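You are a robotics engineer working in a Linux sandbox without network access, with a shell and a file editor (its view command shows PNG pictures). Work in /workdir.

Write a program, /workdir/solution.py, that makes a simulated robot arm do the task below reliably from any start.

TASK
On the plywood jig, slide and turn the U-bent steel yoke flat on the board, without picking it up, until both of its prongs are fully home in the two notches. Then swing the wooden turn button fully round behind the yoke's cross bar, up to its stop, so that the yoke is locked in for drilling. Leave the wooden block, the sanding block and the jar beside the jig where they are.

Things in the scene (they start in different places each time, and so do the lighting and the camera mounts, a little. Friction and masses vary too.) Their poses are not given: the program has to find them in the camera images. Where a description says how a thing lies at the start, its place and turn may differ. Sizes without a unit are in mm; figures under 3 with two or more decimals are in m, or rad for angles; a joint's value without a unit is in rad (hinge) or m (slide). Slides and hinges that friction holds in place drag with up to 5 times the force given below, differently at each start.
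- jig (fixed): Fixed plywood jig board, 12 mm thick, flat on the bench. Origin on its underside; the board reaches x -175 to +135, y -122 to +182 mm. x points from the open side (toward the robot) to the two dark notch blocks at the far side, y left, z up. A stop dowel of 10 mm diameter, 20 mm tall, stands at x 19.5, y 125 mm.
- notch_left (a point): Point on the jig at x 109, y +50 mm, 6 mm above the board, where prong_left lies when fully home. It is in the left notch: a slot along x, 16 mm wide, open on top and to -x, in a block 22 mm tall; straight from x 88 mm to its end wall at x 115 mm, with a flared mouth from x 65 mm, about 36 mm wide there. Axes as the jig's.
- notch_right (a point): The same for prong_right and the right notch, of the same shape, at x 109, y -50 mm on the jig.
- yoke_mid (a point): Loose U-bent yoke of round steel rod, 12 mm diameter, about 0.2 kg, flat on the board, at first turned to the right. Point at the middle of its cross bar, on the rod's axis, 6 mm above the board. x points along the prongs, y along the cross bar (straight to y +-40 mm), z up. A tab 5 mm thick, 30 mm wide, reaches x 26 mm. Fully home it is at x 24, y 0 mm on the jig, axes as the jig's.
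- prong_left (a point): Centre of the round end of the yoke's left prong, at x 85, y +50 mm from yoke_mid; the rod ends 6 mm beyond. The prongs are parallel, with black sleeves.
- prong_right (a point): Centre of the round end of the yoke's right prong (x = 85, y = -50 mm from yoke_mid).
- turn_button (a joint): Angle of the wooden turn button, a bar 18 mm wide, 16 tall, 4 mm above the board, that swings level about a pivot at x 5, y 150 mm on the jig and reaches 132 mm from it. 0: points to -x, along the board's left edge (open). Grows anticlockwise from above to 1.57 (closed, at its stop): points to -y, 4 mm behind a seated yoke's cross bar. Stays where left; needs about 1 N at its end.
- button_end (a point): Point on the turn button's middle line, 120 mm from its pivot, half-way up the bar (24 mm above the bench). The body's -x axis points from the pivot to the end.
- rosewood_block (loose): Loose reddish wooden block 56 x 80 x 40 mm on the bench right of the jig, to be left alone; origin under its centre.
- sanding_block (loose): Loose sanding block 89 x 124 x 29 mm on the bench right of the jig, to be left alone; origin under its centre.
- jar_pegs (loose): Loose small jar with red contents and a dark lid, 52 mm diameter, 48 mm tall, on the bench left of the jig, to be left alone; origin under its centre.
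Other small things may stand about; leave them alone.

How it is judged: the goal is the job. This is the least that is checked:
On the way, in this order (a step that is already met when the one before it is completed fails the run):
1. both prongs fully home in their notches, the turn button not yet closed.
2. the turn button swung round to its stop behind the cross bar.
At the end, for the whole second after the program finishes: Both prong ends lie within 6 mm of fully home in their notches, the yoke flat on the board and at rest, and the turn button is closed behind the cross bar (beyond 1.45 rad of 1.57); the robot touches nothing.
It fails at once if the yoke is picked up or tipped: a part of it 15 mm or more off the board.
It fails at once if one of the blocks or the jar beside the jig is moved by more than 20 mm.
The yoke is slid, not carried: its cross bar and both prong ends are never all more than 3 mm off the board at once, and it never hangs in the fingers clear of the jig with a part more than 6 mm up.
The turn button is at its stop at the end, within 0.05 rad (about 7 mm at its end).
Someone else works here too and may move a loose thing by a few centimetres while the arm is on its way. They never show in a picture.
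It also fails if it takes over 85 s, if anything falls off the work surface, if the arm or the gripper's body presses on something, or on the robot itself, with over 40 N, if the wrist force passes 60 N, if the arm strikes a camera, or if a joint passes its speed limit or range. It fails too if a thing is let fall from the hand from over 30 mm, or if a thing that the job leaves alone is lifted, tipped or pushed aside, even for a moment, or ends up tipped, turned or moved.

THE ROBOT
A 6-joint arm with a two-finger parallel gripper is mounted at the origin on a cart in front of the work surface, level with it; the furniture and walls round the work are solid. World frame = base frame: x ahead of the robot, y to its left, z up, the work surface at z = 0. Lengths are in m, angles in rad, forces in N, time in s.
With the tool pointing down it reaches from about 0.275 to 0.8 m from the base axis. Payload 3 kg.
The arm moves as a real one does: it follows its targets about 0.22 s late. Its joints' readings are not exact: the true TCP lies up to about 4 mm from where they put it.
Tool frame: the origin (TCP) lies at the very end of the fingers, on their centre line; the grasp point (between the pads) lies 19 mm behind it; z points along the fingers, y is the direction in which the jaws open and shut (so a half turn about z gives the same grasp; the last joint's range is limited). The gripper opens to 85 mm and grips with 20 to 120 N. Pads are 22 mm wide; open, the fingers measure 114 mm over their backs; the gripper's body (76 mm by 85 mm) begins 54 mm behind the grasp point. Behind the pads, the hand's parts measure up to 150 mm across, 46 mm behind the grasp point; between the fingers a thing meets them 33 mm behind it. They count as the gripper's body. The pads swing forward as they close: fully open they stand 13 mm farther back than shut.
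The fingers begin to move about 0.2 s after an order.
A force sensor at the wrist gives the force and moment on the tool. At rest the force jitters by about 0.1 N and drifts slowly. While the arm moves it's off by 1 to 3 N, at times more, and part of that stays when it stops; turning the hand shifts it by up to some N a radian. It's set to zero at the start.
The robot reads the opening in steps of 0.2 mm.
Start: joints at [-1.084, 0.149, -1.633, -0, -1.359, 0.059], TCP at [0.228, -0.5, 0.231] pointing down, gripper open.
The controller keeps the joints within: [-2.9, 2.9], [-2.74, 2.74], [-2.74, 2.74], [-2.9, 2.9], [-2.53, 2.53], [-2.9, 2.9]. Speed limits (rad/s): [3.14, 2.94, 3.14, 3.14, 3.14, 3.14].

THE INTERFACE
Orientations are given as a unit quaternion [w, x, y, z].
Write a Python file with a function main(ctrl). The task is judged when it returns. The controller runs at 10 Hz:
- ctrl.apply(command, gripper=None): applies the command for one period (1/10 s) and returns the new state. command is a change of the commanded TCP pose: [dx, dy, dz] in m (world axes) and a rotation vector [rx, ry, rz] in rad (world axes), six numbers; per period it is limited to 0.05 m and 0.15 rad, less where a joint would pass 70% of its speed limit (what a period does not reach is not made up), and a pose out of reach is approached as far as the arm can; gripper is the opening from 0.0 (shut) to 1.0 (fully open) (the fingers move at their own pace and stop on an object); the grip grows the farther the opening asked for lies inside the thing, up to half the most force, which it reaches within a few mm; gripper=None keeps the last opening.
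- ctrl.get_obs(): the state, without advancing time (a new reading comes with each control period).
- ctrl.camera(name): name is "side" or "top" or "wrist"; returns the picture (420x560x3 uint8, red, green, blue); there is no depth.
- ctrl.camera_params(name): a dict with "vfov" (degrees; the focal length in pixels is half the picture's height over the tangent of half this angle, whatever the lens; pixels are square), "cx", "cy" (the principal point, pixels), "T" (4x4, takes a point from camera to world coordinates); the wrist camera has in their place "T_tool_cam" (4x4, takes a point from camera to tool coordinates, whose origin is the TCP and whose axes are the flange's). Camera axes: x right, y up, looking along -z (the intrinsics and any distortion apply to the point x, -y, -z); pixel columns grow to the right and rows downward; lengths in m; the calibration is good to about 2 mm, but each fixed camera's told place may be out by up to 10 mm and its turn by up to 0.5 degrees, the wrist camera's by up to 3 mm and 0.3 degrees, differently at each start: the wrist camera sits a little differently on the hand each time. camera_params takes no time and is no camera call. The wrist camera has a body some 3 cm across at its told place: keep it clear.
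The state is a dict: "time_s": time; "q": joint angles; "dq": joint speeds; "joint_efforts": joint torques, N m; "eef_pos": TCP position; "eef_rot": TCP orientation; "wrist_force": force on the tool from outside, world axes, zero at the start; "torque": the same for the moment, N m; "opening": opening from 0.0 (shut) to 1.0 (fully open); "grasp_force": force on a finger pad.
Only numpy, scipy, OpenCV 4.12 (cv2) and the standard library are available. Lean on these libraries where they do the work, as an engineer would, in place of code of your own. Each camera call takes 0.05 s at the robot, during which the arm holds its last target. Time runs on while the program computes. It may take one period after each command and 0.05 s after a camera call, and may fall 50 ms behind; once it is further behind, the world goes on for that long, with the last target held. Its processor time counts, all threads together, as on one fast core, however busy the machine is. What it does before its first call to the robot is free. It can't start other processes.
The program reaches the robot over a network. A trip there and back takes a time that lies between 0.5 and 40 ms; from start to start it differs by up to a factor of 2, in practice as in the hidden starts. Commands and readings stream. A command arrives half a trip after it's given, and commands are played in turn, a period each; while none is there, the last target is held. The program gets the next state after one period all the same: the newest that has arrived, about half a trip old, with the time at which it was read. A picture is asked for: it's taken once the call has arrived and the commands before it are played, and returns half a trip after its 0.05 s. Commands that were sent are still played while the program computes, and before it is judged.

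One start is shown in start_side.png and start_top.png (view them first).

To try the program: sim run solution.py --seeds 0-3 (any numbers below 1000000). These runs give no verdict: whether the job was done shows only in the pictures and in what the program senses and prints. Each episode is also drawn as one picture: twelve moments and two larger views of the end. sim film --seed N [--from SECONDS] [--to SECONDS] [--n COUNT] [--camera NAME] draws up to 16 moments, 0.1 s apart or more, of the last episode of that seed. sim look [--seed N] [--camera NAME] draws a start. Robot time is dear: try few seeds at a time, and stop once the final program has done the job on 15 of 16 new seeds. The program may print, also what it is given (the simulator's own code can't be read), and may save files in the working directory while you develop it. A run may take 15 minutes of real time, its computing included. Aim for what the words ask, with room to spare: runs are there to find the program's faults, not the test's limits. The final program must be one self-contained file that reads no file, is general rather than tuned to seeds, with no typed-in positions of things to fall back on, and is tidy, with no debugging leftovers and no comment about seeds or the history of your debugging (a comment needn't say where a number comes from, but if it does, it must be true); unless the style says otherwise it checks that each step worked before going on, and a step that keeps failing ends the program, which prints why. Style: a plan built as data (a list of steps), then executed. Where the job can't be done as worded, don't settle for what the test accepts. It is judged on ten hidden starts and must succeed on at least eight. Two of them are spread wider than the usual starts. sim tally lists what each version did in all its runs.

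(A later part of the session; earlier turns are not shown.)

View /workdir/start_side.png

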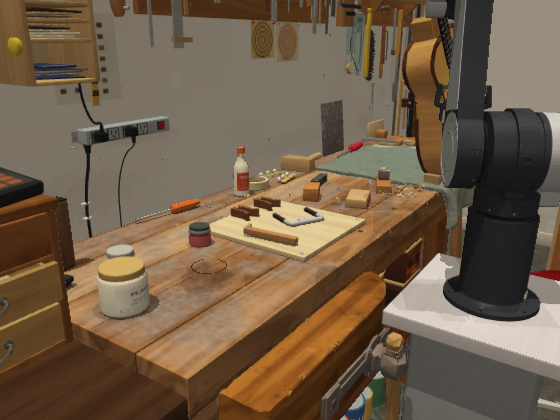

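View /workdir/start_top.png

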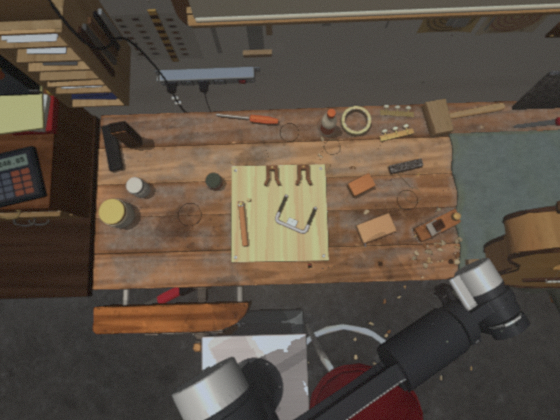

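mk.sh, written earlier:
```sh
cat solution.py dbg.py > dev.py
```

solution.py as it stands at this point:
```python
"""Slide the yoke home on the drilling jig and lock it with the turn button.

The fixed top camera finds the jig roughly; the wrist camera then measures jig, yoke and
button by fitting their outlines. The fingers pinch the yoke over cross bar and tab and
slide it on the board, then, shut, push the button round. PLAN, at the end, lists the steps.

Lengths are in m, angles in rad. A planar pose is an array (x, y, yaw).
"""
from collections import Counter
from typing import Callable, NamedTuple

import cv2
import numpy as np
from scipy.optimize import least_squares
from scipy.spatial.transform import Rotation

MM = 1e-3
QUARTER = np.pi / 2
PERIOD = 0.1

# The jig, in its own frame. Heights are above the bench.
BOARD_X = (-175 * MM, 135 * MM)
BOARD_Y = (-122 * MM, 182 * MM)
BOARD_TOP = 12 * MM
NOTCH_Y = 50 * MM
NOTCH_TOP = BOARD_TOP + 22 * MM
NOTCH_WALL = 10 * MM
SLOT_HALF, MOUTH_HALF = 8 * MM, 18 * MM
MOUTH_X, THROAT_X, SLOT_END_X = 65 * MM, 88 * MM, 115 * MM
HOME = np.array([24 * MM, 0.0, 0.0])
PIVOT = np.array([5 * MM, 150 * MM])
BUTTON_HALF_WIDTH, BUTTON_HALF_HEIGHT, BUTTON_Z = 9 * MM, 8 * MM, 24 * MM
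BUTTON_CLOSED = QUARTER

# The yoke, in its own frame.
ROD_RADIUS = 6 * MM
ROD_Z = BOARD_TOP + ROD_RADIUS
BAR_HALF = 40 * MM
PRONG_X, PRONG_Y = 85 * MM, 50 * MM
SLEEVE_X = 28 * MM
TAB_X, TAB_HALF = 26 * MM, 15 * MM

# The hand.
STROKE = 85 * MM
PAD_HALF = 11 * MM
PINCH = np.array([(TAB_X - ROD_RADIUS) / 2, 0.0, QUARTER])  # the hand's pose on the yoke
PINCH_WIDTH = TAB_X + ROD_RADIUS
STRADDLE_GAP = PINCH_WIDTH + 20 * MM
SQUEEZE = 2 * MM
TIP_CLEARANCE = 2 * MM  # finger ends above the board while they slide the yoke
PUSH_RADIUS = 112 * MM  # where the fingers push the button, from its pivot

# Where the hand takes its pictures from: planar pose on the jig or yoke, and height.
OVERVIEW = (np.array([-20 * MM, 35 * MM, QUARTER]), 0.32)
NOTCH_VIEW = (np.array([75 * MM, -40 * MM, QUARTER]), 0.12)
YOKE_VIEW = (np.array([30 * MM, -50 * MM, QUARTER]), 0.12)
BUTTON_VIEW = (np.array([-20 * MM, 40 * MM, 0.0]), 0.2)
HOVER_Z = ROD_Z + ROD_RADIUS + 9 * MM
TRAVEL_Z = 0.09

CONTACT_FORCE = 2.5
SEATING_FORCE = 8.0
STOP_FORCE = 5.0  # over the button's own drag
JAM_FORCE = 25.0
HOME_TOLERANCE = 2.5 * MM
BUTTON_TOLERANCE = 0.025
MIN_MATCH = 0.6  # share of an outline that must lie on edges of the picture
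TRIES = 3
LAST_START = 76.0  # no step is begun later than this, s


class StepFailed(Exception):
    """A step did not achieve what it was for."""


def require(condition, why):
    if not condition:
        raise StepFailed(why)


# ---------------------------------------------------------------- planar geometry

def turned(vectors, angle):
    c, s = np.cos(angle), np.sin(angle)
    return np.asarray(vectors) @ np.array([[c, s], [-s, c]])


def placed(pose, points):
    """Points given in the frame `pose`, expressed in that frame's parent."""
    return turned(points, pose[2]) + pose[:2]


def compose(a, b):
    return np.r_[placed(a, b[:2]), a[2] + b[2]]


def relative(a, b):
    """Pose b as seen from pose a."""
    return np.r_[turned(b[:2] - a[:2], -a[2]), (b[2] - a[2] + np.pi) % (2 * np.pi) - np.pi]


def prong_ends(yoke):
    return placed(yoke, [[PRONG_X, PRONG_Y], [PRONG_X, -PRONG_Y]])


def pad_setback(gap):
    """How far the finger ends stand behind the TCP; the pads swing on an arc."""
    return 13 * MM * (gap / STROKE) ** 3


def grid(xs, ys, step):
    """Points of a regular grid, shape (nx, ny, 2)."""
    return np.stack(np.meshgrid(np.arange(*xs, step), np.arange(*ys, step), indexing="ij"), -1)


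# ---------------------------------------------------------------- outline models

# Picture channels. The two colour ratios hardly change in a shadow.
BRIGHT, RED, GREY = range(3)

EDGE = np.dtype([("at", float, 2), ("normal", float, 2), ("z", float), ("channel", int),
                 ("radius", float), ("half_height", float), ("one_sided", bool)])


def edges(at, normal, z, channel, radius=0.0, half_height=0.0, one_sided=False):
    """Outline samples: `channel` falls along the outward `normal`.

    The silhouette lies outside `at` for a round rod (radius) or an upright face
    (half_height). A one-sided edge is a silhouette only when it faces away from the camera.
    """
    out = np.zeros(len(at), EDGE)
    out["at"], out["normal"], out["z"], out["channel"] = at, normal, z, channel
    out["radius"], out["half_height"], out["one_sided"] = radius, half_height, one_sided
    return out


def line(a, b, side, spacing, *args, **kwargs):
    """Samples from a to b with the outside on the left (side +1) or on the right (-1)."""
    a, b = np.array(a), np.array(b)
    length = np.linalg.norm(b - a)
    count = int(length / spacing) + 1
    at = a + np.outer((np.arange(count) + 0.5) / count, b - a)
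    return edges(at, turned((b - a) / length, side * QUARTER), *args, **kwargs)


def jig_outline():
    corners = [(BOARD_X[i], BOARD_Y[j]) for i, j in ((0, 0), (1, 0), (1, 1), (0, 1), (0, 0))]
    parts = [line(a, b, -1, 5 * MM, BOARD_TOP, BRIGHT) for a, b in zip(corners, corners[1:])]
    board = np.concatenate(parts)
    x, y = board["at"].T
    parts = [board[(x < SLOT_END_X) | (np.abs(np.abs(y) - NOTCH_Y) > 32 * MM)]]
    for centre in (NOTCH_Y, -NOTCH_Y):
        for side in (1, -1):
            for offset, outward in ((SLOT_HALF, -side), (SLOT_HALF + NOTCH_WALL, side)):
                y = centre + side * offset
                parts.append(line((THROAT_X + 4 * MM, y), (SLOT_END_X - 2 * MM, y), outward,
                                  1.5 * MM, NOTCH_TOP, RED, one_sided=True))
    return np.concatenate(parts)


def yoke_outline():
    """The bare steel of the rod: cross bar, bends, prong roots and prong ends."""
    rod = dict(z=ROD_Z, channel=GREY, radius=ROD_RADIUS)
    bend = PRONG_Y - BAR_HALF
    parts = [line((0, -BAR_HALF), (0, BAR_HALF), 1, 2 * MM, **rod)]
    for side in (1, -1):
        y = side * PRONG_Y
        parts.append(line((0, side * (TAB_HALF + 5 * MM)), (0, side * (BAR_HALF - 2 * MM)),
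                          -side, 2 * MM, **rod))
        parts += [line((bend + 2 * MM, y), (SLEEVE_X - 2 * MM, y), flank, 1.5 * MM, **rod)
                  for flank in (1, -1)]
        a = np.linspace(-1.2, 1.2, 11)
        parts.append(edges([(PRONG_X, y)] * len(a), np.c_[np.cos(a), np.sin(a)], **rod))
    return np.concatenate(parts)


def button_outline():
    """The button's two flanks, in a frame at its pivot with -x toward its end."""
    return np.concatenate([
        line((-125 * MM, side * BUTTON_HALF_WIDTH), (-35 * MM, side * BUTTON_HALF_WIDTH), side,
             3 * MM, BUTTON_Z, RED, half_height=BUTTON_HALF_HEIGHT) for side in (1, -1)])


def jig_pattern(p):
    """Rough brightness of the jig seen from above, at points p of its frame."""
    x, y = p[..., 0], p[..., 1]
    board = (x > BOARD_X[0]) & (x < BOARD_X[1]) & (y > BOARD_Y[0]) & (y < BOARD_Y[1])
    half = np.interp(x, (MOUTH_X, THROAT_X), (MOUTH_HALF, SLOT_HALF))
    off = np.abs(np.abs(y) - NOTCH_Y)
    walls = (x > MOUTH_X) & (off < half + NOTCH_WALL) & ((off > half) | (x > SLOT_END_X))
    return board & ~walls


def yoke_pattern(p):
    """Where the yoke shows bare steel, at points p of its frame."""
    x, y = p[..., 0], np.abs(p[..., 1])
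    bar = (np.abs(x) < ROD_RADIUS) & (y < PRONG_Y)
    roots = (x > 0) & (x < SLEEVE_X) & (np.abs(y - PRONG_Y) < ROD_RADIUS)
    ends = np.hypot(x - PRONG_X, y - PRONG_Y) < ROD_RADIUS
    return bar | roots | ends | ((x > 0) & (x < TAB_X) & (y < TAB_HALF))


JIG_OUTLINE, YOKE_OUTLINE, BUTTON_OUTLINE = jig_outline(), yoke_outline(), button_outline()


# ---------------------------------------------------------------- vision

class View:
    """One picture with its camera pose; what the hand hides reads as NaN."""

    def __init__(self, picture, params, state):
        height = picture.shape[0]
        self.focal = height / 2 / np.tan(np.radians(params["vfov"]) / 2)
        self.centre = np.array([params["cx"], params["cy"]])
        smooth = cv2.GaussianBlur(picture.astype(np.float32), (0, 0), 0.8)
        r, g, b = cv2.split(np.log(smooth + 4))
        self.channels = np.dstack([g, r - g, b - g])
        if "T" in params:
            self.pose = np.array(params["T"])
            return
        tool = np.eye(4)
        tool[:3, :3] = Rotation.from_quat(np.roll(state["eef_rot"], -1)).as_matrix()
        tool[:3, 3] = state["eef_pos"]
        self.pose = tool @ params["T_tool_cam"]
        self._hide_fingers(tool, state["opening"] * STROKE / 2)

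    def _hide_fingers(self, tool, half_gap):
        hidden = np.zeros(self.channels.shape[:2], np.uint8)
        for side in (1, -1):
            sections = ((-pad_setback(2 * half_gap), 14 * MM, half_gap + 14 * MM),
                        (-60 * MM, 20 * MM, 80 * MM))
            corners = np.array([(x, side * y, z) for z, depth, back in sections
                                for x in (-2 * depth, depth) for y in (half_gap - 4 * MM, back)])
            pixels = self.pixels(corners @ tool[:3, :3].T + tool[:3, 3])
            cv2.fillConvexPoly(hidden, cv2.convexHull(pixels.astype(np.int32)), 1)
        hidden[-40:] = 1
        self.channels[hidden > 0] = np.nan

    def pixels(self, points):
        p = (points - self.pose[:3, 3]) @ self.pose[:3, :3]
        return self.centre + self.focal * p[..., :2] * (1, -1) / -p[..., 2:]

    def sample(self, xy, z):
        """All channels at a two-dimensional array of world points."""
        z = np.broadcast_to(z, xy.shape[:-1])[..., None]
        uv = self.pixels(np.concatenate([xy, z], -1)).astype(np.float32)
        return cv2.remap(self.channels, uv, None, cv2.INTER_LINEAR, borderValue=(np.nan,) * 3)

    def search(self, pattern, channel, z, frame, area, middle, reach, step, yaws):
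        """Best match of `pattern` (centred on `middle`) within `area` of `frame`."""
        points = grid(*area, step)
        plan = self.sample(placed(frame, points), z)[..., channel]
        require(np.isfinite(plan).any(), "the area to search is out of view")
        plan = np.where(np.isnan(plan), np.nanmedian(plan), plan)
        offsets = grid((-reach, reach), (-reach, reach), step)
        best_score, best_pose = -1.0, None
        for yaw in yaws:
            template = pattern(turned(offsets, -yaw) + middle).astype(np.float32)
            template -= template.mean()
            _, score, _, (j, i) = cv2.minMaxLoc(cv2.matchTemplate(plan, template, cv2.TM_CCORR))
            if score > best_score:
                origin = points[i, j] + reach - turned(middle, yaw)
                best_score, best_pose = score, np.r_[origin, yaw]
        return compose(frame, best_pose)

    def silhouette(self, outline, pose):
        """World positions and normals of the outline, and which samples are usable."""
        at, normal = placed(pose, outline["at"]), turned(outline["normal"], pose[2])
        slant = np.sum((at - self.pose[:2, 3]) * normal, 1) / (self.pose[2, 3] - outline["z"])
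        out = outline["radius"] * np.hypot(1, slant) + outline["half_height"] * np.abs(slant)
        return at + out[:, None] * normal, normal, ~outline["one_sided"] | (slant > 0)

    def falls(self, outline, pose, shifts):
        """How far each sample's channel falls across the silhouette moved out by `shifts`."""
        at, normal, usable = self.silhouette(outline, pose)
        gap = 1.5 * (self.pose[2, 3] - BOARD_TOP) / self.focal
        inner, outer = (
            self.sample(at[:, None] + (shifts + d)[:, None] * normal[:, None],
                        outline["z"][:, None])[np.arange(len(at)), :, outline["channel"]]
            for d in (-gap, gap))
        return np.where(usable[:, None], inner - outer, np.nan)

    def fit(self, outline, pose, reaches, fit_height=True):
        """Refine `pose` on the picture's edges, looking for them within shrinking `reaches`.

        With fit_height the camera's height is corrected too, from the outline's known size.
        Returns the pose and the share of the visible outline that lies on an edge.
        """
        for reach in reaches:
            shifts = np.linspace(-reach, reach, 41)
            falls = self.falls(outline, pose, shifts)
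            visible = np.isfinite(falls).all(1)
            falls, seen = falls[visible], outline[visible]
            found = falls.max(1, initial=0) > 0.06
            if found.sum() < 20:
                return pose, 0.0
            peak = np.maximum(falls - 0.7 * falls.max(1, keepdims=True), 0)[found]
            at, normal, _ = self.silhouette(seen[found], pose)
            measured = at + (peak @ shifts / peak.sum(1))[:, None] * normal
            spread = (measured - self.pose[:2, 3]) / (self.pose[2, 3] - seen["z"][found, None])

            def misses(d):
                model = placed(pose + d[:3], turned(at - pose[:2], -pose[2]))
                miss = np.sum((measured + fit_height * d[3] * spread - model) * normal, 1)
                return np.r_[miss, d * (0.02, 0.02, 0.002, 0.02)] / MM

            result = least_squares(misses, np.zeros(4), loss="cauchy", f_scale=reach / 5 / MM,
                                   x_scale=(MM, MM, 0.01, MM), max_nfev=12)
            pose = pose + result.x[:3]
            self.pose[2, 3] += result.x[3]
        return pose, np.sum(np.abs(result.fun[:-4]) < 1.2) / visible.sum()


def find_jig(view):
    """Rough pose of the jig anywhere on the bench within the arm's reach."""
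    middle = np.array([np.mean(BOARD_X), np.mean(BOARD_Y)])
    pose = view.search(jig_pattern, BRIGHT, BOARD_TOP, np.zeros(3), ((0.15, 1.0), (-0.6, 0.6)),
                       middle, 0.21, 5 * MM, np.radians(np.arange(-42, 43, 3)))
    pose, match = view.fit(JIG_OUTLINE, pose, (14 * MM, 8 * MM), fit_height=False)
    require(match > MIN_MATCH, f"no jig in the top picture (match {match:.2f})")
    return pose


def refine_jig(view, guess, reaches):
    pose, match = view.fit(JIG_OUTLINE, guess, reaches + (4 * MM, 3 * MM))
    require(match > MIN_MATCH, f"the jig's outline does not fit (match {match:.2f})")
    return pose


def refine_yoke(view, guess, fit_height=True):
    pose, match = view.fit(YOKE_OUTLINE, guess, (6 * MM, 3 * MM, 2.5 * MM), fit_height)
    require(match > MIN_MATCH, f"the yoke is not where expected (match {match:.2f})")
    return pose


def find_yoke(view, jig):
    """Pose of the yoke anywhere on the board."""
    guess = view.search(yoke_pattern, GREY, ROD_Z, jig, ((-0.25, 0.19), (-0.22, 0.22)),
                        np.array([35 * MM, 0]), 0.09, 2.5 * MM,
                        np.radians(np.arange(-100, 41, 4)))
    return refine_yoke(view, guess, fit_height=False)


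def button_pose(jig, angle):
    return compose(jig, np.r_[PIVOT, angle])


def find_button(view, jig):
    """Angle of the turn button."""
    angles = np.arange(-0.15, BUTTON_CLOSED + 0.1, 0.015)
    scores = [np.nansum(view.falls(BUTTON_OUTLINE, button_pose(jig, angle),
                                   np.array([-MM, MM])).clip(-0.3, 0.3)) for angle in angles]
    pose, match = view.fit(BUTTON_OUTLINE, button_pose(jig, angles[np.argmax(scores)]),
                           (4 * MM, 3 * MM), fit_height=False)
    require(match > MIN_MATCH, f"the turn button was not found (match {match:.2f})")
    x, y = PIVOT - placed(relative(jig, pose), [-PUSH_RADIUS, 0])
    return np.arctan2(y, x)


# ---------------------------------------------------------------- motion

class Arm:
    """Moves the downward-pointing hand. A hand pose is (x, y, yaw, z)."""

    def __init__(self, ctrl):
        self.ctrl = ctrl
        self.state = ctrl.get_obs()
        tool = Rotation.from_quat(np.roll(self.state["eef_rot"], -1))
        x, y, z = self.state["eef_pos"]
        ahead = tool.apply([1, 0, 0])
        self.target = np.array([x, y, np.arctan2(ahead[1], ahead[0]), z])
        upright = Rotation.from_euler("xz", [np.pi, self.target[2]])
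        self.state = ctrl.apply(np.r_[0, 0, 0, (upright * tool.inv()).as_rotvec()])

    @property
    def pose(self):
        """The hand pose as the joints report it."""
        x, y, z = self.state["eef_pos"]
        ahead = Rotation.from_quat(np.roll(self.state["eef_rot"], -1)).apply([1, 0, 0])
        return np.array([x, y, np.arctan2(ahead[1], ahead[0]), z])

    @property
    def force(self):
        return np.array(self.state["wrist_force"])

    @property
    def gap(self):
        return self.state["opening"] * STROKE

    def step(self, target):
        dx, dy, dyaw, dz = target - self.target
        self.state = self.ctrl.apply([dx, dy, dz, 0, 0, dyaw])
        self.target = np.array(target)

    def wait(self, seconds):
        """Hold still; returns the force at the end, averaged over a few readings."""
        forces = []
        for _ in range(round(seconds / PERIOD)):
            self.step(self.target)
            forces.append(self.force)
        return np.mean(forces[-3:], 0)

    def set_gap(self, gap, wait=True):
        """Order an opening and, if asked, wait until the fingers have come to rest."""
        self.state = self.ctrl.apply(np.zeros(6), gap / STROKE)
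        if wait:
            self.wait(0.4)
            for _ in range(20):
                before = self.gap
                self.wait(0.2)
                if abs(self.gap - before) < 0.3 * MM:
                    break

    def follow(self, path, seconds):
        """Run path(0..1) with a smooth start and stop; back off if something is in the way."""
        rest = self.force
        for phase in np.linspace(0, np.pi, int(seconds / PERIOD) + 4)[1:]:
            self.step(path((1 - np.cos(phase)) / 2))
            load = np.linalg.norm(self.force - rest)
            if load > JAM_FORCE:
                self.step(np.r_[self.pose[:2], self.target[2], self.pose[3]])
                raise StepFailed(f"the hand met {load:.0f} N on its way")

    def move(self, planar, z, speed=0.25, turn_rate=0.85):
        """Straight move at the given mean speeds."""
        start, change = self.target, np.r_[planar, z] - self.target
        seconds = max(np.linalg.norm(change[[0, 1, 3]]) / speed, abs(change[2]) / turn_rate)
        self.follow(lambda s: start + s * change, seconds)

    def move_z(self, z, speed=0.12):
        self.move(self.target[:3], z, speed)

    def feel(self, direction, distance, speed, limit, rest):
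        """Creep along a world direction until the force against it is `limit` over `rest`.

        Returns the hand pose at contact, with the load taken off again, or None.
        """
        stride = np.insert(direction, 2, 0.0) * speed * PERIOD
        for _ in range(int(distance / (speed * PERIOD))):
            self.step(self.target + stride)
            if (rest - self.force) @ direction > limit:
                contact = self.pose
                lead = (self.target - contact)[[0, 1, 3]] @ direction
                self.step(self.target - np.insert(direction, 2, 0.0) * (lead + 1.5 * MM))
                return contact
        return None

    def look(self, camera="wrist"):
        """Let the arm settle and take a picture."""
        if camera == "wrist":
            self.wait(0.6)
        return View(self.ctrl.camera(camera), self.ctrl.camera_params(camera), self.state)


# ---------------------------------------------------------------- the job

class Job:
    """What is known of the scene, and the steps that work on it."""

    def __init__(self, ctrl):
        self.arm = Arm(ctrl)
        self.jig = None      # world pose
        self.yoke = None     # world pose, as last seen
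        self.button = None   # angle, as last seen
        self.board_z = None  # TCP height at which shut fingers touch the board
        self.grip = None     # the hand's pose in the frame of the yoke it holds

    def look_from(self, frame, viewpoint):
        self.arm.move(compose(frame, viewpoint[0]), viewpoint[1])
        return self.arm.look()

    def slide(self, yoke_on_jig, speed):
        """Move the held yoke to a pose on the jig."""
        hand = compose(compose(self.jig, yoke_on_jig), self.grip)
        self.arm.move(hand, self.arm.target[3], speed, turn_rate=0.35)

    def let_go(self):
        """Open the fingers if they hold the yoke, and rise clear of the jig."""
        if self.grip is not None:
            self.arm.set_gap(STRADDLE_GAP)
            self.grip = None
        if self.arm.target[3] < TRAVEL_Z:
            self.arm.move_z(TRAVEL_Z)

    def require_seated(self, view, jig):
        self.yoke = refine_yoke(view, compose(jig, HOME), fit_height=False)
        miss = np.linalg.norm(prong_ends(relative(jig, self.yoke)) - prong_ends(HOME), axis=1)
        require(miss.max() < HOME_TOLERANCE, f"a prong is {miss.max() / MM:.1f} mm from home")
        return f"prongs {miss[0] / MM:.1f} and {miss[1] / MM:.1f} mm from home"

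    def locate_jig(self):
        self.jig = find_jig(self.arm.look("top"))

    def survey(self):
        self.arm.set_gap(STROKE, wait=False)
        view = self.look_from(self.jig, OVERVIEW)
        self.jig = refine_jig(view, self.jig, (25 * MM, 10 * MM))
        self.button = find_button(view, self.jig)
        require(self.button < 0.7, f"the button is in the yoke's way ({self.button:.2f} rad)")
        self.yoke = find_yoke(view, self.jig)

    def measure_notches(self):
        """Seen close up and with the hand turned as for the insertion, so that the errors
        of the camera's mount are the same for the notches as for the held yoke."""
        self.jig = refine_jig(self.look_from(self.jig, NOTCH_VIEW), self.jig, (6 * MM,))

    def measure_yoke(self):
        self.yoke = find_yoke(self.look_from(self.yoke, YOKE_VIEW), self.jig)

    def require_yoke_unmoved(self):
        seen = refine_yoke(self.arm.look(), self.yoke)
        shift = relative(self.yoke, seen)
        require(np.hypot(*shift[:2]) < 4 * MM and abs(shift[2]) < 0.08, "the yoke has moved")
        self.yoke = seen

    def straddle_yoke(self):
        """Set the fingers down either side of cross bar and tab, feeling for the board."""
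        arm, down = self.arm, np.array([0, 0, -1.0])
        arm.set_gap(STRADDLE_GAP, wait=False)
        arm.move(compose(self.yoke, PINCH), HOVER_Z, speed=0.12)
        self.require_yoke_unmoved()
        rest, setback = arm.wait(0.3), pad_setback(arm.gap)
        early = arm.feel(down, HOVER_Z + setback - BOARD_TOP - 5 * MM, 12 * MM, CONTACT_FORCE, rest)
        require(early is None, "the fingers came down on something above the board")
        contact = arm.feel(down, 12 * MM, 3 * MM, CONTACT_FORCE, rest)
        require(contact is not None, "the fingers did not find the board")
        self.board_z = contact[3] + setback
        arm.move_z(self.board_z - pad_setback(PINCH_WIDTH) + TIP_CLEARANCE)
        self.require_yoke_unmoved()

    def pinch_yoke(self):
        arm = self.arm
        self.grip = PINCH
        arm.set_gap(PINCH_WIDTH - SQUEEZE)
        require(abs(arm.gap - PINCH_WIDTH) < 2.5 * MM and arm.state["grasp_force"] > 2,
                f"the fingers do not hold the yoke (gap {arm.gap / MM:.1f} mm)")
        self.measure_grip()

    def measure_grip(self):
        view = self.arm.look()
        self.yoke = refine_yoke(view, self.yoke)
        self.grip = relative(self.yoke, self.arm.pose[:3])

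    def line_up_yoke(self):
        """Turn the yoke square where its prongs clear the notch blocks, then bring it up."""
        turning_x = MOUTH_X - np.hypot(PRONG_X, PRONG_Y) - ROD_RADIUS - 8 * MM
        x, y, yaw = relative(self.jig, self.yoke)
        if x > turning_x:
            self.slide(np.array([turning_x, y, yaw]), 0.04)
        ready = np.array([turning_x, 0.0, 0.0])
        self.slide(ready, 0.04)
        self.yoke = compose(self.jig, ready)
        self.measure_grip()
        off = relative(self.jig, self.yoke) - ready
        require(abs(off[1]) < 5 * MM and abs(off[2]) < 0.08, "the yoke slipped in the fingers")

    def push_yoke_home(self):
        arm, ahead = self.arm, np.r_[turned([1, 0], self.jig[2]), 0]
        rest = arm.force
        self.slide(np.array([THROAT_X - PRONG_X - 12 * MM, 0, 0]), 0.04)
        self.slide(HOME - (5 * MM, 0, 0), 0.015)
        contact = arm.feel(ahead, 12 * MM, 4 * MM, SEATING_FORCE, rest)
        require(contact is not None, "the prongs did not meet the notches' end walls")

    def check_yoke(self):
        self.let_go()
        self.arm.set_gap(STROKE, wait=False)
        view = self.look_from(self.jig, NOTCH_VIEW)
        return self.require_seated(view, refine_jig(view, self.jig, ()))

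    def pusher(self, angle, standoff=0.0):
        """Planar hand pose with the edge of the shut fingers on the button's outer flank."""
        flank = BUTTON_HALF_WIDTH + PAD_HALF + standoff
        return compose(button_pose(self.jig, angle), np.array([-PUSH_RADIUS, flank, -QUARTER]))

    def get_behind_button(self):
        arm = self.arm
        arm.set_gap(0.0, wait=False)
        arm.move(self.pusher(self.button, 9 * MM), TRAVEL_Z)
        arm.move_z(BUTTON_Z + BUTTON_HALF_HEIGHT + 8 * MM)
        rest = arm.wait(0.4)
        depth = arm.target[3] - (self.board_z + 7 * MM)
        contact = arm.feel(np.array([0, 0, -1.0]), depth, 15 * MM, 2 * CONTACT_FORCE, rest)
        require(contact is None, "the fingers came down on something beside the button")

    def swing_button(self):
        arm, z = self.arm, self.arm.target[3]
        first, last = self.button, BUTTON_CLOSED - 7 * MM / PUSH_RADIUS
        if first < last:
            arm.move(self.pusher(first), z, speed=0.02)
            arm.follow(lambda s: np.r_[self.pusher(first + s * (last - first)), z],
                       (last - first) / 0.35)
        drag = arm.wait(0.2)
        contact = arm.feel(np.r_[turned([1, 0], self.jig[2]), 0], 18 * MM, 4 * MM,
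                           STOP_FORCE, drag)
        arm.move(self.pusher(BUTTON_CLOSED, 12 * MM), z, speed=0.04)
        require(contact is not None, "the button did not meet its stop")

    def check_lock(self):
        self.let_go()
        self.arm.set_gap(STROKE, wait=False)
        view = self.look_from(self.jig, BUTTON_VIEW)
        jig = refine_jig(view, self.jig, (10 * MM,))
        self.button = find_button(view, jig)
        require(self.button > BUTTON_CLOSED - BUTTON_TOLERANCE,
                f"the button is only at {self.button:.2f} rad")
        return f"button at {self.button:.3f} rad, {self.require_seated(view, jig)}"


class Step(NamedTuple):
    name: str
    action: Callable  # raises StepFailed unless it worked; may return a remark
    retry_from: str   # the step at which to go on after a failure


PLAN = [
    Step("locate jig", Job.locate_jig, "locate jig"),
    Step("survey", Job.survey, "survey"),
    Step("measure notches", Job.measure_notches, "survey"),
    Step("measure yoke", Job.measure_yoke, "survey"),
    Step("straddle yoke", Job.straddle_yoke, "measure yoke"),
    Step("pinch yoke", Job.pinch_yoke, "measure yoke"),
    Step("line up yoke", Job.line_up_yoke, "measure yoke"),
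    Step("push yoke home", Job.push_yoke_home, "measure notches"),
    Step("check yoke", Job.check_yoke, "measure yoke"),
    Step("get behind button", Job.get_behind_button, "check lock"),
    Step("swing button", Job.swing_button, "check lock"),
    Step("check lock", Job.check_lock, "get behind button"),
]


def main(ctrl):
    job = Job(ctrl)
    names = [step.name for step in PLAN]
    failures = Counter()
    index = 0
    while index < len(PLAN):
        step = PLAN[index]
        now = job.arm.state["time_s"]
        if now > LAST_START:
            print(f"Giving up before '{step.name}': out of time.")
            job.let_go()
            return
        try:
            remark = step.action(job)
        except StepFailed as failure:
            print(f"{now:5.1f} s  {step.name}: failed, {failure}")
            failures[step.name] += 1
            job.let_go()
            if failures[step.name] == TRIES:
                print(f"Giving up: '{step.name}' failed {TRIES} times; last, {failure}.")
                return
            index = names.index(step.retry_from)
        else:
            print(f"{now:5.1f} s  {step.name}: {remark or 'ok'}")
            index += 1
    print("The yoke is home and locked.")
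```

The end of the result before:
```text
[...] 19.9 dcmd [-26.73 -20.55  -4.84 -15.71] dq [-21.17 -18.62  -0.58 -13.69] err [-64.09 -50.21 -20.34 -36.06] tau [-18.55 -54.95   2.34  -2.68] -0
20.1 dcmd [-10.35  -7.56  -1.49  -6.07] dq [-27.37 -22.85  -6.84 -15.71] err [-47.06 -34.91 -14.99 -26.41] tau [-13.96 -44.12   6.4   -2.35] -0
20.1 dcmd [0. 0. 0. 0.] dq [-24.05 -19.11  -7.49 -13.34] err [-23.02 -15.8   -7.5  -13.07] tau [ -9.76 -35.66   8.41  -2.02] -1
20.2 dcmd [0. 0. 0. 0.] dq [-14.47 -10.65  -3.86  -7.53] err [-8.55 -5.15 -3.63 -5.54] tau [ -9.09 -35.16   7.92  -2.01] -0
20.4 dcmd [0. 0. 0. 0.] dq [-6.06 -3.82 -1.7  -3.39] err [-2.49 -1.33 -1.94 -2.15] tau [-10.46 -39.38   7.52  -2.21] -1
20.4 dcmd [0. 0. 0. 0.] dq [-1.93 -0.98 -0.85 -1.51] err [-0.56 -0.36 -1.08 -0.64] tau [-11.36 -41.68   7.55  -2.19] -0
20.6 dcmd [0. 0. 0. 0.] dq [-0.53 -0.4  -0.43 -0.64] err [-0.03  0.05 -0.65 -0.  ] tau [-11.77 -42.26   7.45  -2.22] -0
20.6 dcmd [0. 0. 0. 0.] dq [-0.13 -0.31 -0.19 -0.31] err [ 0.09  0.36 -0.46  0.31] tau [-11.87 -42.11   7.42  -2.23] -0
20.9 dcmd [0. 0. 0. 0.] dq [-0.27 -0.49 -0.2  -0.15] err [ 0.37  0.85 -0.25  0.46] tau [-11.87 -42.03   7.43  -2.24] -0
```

```bash
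cd /workdir; cat > ed.py <<'E'
def rep(s,a,b):
    assert s.count(a)==1,(s.count(a),a); return s.replace(a,b)
def between(s,a,b,new):
    i=s.index(a); j=s.index(b,i); return s[:i]+new+s[j:]
E
python3 - <<'E'
from ed import *
s=open('solution.py').read()
s=rep(s,"PINCH_WIDTH + 20 * MM\nSQUEEZE = 2 * MM\nTIP_CLEARANCE = 2 * MM","PINCH_WIDTH + 24 * MM\nTIP_CLEARANCE = 2.5 * MM")
s=rep(s,"CONTACT_FORCE = 2.5\n","CONTACT_FORCE = 2.5\nPINCH_FORCE = 3.0  # the fingers stop closing at this; their lag adds a few N\nBEARING_FORCE = 1.5  # keeps the held yoke on the board\n")
s=rep(s,'''        self.state = ctrl.get_obs()
''','''        self.state = ctrl.get_obs()
        self.bearing = None  # upward force reading to maintain, if any
        self.trim = 0.0      # height added to the target in order to maintain it
''')
s=between(s,"    def step(self, target):","    def wait(",'''    def step(self, target):
        """Command one period toward `target`."""
        dx, dy, dyaw, dz = target - self.target
        trim = 0.0
        if self.bearing is not None:
            trim = self.trim
            if np.hypot(dx, dy) > 0.2 * MM:  # joints at rest stick and would ignore it
                trim += 0.012 * MM * np.clip(self.force[2] - self.bearing, -6, 6)
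        trim = np.clip(trim, -1.2 * MM, 1.2 * MM)
        self.state = self.ctrl.apply([dx, dy, dz + trim - self.trim, 0, 0, dyaw])
        self.target, self.trim = np.array(target), trim

''')
s=rep(s,"    def set_gap(",'''    def settle(self):
        """Wait, for a limited time, until the hand rests at its target."""
        self.wait(0.3)
        for _ in range(12):
            before = self.pose
            self.wait(PERIOD)
            if (np.linalg.norm((self.pose - before)[XYZ]) < 0.15 * MM
                    and np.linalg.norm((self.pose - self.target)[XYZ]) < 1.2 * MM):
                break

    def set_gap(''')
s=rep(s,"PERIOD = 0.1\n","PERIOD = 0.1\nXYZ = [0, 1, 3]  # the position within a hand pose\nDOWN = np.array([0.0, 0.0, -1.0])\n")
s=s.replace("[[0, 1, 3]]","[XYZ]")
s=between(s,"    def follow(","    def feel(",'''    def follow(self, path, seconds, max_force=JAM_FORCE):
        """Run path(0..1) with a smooth start and stop; halt if something is in the way."""
        for phase in np.linspace(0, np.pi, int(seconds / PERIOD) + 4)[1:]:
            self.step(path((1 - np.cos(phase)) / 2))
            load = np.linalg.norm(self.force)
            if load > max_force:
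                self.step(np.r_[self.pose[:2], self.target[2], self.pose[3]])
                raise StepFailed(f"the hand met {load:.0f} N on its way")

    def move(self, planar, z, speed=0.25, turn_rate=0.85, max_force=JAM_FORCE):
        """Straight move at the given mean speeds."""
        start, change = self.target, np.r_[planar, z] - self.target
        seconds = max(np.linalg.norm(change[XYZ]) / speed, abs(change[2]) / turn_rate)
        self.follow(lambda s: start + s * change, seconds, max_force)

    def rise(self, z):
        self.move(self.target[:3], z, speed=0.12, max_force=np.inf)

''')
s=rep(s,"Returns the hand pose at contact, with the load taken off again, or None.","Stops there and returns the hand pose at contact, or None if there was none.")
s=rep(s,"(lead + 1.5 * MM)","lead")
s=rep(s,"            self.wait(0.6)\n","            self.settle()\n")
s=rep(s,"            self.grip = None\n        if self.arm.target[3] < TRAVEL_Z:\n            self.arm.move_z(TRAVEL_Z)","            self.grip = self.arm.bearing = None\n        if self.arm.target[3] < TRAVEL_Z:\n            self.arm.rise(TRAVEL_Z)")
s=between(s,"        arm, down = self.arm","    def measure_grip",'''        arm = self.arm
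        arm.set_gap(STRADDLE_GAP, wait=False)
        arm.move(compose(self.yoke, PINCH), HOVER_Z, speed=0.12)
        self.require_yoke_unmoved()
        rest, setback = arm.wait(0.3), pad_setback(arm.gap)
        drop = HOVER_Z + setback - BOARD_TOP - 5.5 * MM
        require(arm.feel(DOWN, drop, 12 * MM, CONTACT_FORCE, rest) is None,
                "the fingers came down on something above the board")
        contact = arm.feel(DOWN, 12 * MM, 3.5 * MM, CONTACT_FORCE, rest)
        require(contact is not None, "the fingers did not find the board")
        self.board_z = contact[3] + setback

        # A joint that reverses sticks for a few mm. So lift well clear and come back in
        # moving away from the base, which leaves shoulder and elbow set for the slide.
        hand = compose(self.yoke, PINCH)
        nearer = np.r_[hand[:2] * (1 - 5 * MM / np.linalg.norm(hand[:2])), hand[2]]
        arm.move(nearer, contact[3] + 12 * MM, speed=0.05)
        arm.wait(0.4)
        arm.move(hand, self.board_z - pad_setback(PINCH_WIDTH) + TIP_CLEARANCE - 0.5 * MM, 0.012)
        self.require_yoke_unmoved()

    def pinch_yoke(self):
        """Close until the pads just hold, so that the yoke can still give in the fingers."""
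        arm = self.arm
        rest = arm.wait(0.3)
        self.grip = PINCH
        for gap in np.r_[np.arange(STRADDLE_GAP, PINCH_WIDTH + 2 * MM, -3 * MM),
                         PINCH_WIDTH + np.arange(1.6, -2.5, -0.15) * MM]:
            arm.set_gap(gap, wait=False)
            if arm.state["grasp_force"] > PINCH_FORCE:
                break
        arm.wait(0.3)
        require(abs(arm.gap - PINCH_WIDTH) < 2 * MM and arm.state["grasp_force"] > PINCH_FORCE,
                f"the fingers do not hold the yoke (gap {arm.gap / MM:.1f} mm)")
        self.measure_grip()
        arm.bearing = rest[2] + BEARING_FORCE

''')
s=rep(s,"self.pusher(self.button, 9 * MM)","self.pusher(self.button, 14 * MM)")
s=rep(s,"arm.move_z(BUTTON_Z + BUTTON_HALF_HEIGHT + 8 * MM)","arm.move(arm.target[:3], BUTTON_Z + BUTTON_HALF_HEIGHT + 8 * MM, speed=0.12)")
s=rep(s,"self.board_z + 7 * MM","self.board_z + 9 * MM")
s=rep(s,"arm.feel(np.array([0, 0, -1.0]), depth","arm.feel(DOWN, depth")
s=rep(s,"18 * MM, 4 * MM","25 * MM, 4 * MM")
open('solution.py','w').write(s)
E
sh mk.sh; sim run dev.py --seeds 2
```

```text
seed 2: ran (1.73 s, 0.11 s of it while the program computed)
  peaks (forces smoothed over 0.04 s; joint_speed as a share of its limit): {'wrist_N': 0.16, 'joint_speed': 0.01}
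  printed:
      0.1 s  locate jig: failed, no jig in the top picture (match 0.54)
      0.1 s  locate jig: failed, no jig in the top picture (match 0.54)
      0.1 s  locate jig: failed, no jig in the top picture (match 0.52)
    Giving up: 'locate jig' failed 3 times; last, no jig in the top picture (match 0.52).
    d/r_24429.pkl
seed 2 drawn, picture: /workdir/pics/film_4_2.png
1 run
```

```bash
cd /workdir; sed -i "s/\['cx'\]\*1e5/['T'][0][3]*1e8/" dbg.py; python3 - <<'E'
from ed import *
s=open('solution.py').read()
s=rep(s,"        return pose, np.sum(np.abs(result.fun[:-4]) < 1.2) / visible.sum()","        on_edge = np.abs(result.fun[:-4]) * MM < 0.7 * MM + self.pixel_size\n        return pose, on_edge.sum() / visible.sum()")
s=rep(s,"        gap = 1.5 * (self.pose[2, 3] - BOARD_TOP) / self.focal\n","        gap = 1.5 * self.pixel_size\n")
s=rep(s,"    def pixels(self",'''    @property
    def pixel_size(self):
        """Roughly the length on the board that one pixel covers."""
        return (self.pose[2, 3] - BOARD_TOP) / self.focal

    def pixels(self''')
s=rep(s,"(14 * MM, 8 * MM), fit_height=False)","(14 * MM, 8 * MM))")
open('solution.py','w').write(s)
import pickle
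from solution import *
L=pickle.load(open('d/r_24429.pkl','rb'));x=L['img'][0]
for im in [x[1]]+[cv2.imread(f'pics/look_{i}.png')[...,::-1].copy() for i in range(1,7)]+[cv2.imread('start_top.png')[...,::-1].copy()]:
    v=View(im,*x[2:]);z=v.pose[2,3];j=find_jig(v);print(j,v.fit(JIG_OUTLINE,j,(.008,))[1],v.pose[2,3]-z)
E
sh mk.sh; sim run dev.py --seeds 2
```

```text
[ 0.58284315  0.0131983  -0.16802408] 0.9929078014184397 -0.011615067001491397
[0.60758081 0.07377274 0.16795971] 1.0 -0.046374535044204634
[ 0.58286796  0.01320281 -0.1679785 ] 0.9929078014184397 -0.011524350667599492
[0.57360902 0.01693709 0.01612872] 1.0 -0.015387247132175874
[ 0.50187755  0.00843658 -0.17469659] 1.0 -0.03177671076668198
[ 0.6081003   0.02917889 -0.10238949] 1.0 -0.00026652089571177484
[ 0.61262389  0.03948384 -0.10250975] 1.0 -0.012204850078591623
[ 0.53587578 -0.12781194 -0.01222828] 1.0 -0.016580384501571288
seed 2: ran (50.97 s, 0.28 s of it while the program computed)
  peaks (forces smoothed over 0.04 s; joint_speed as a share of its limit): {'wrist_N': 12.81, 'joint_speed': 0.44}
  printed:
      0.1 s  locate jig: ok
      0.1 s  survey: ok
      4.2 s  measure notches: ok
      6.4 s  measure yoke: ok
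      8.6 s  straddle yoke: ok
     17.2 s  pinch yoke: ok
     20.8 s  line up yoke: ok
     23.8 s  push yoke home: ok
     29.2 s  check yoke: prongs 0.3 and 0.7 mm from home
     32.1 s  get behind button: ok
     38.6 s  swing button: ok
     47.1 s  check lock: button at 1.577 rad, prongs 0.2 and 0.3 mm from home
    The yoke is home and locked.
    d/r_65227.pkl
seed 2 drawn, picture: /workdir/pics/film_5_2.png
1 run
```

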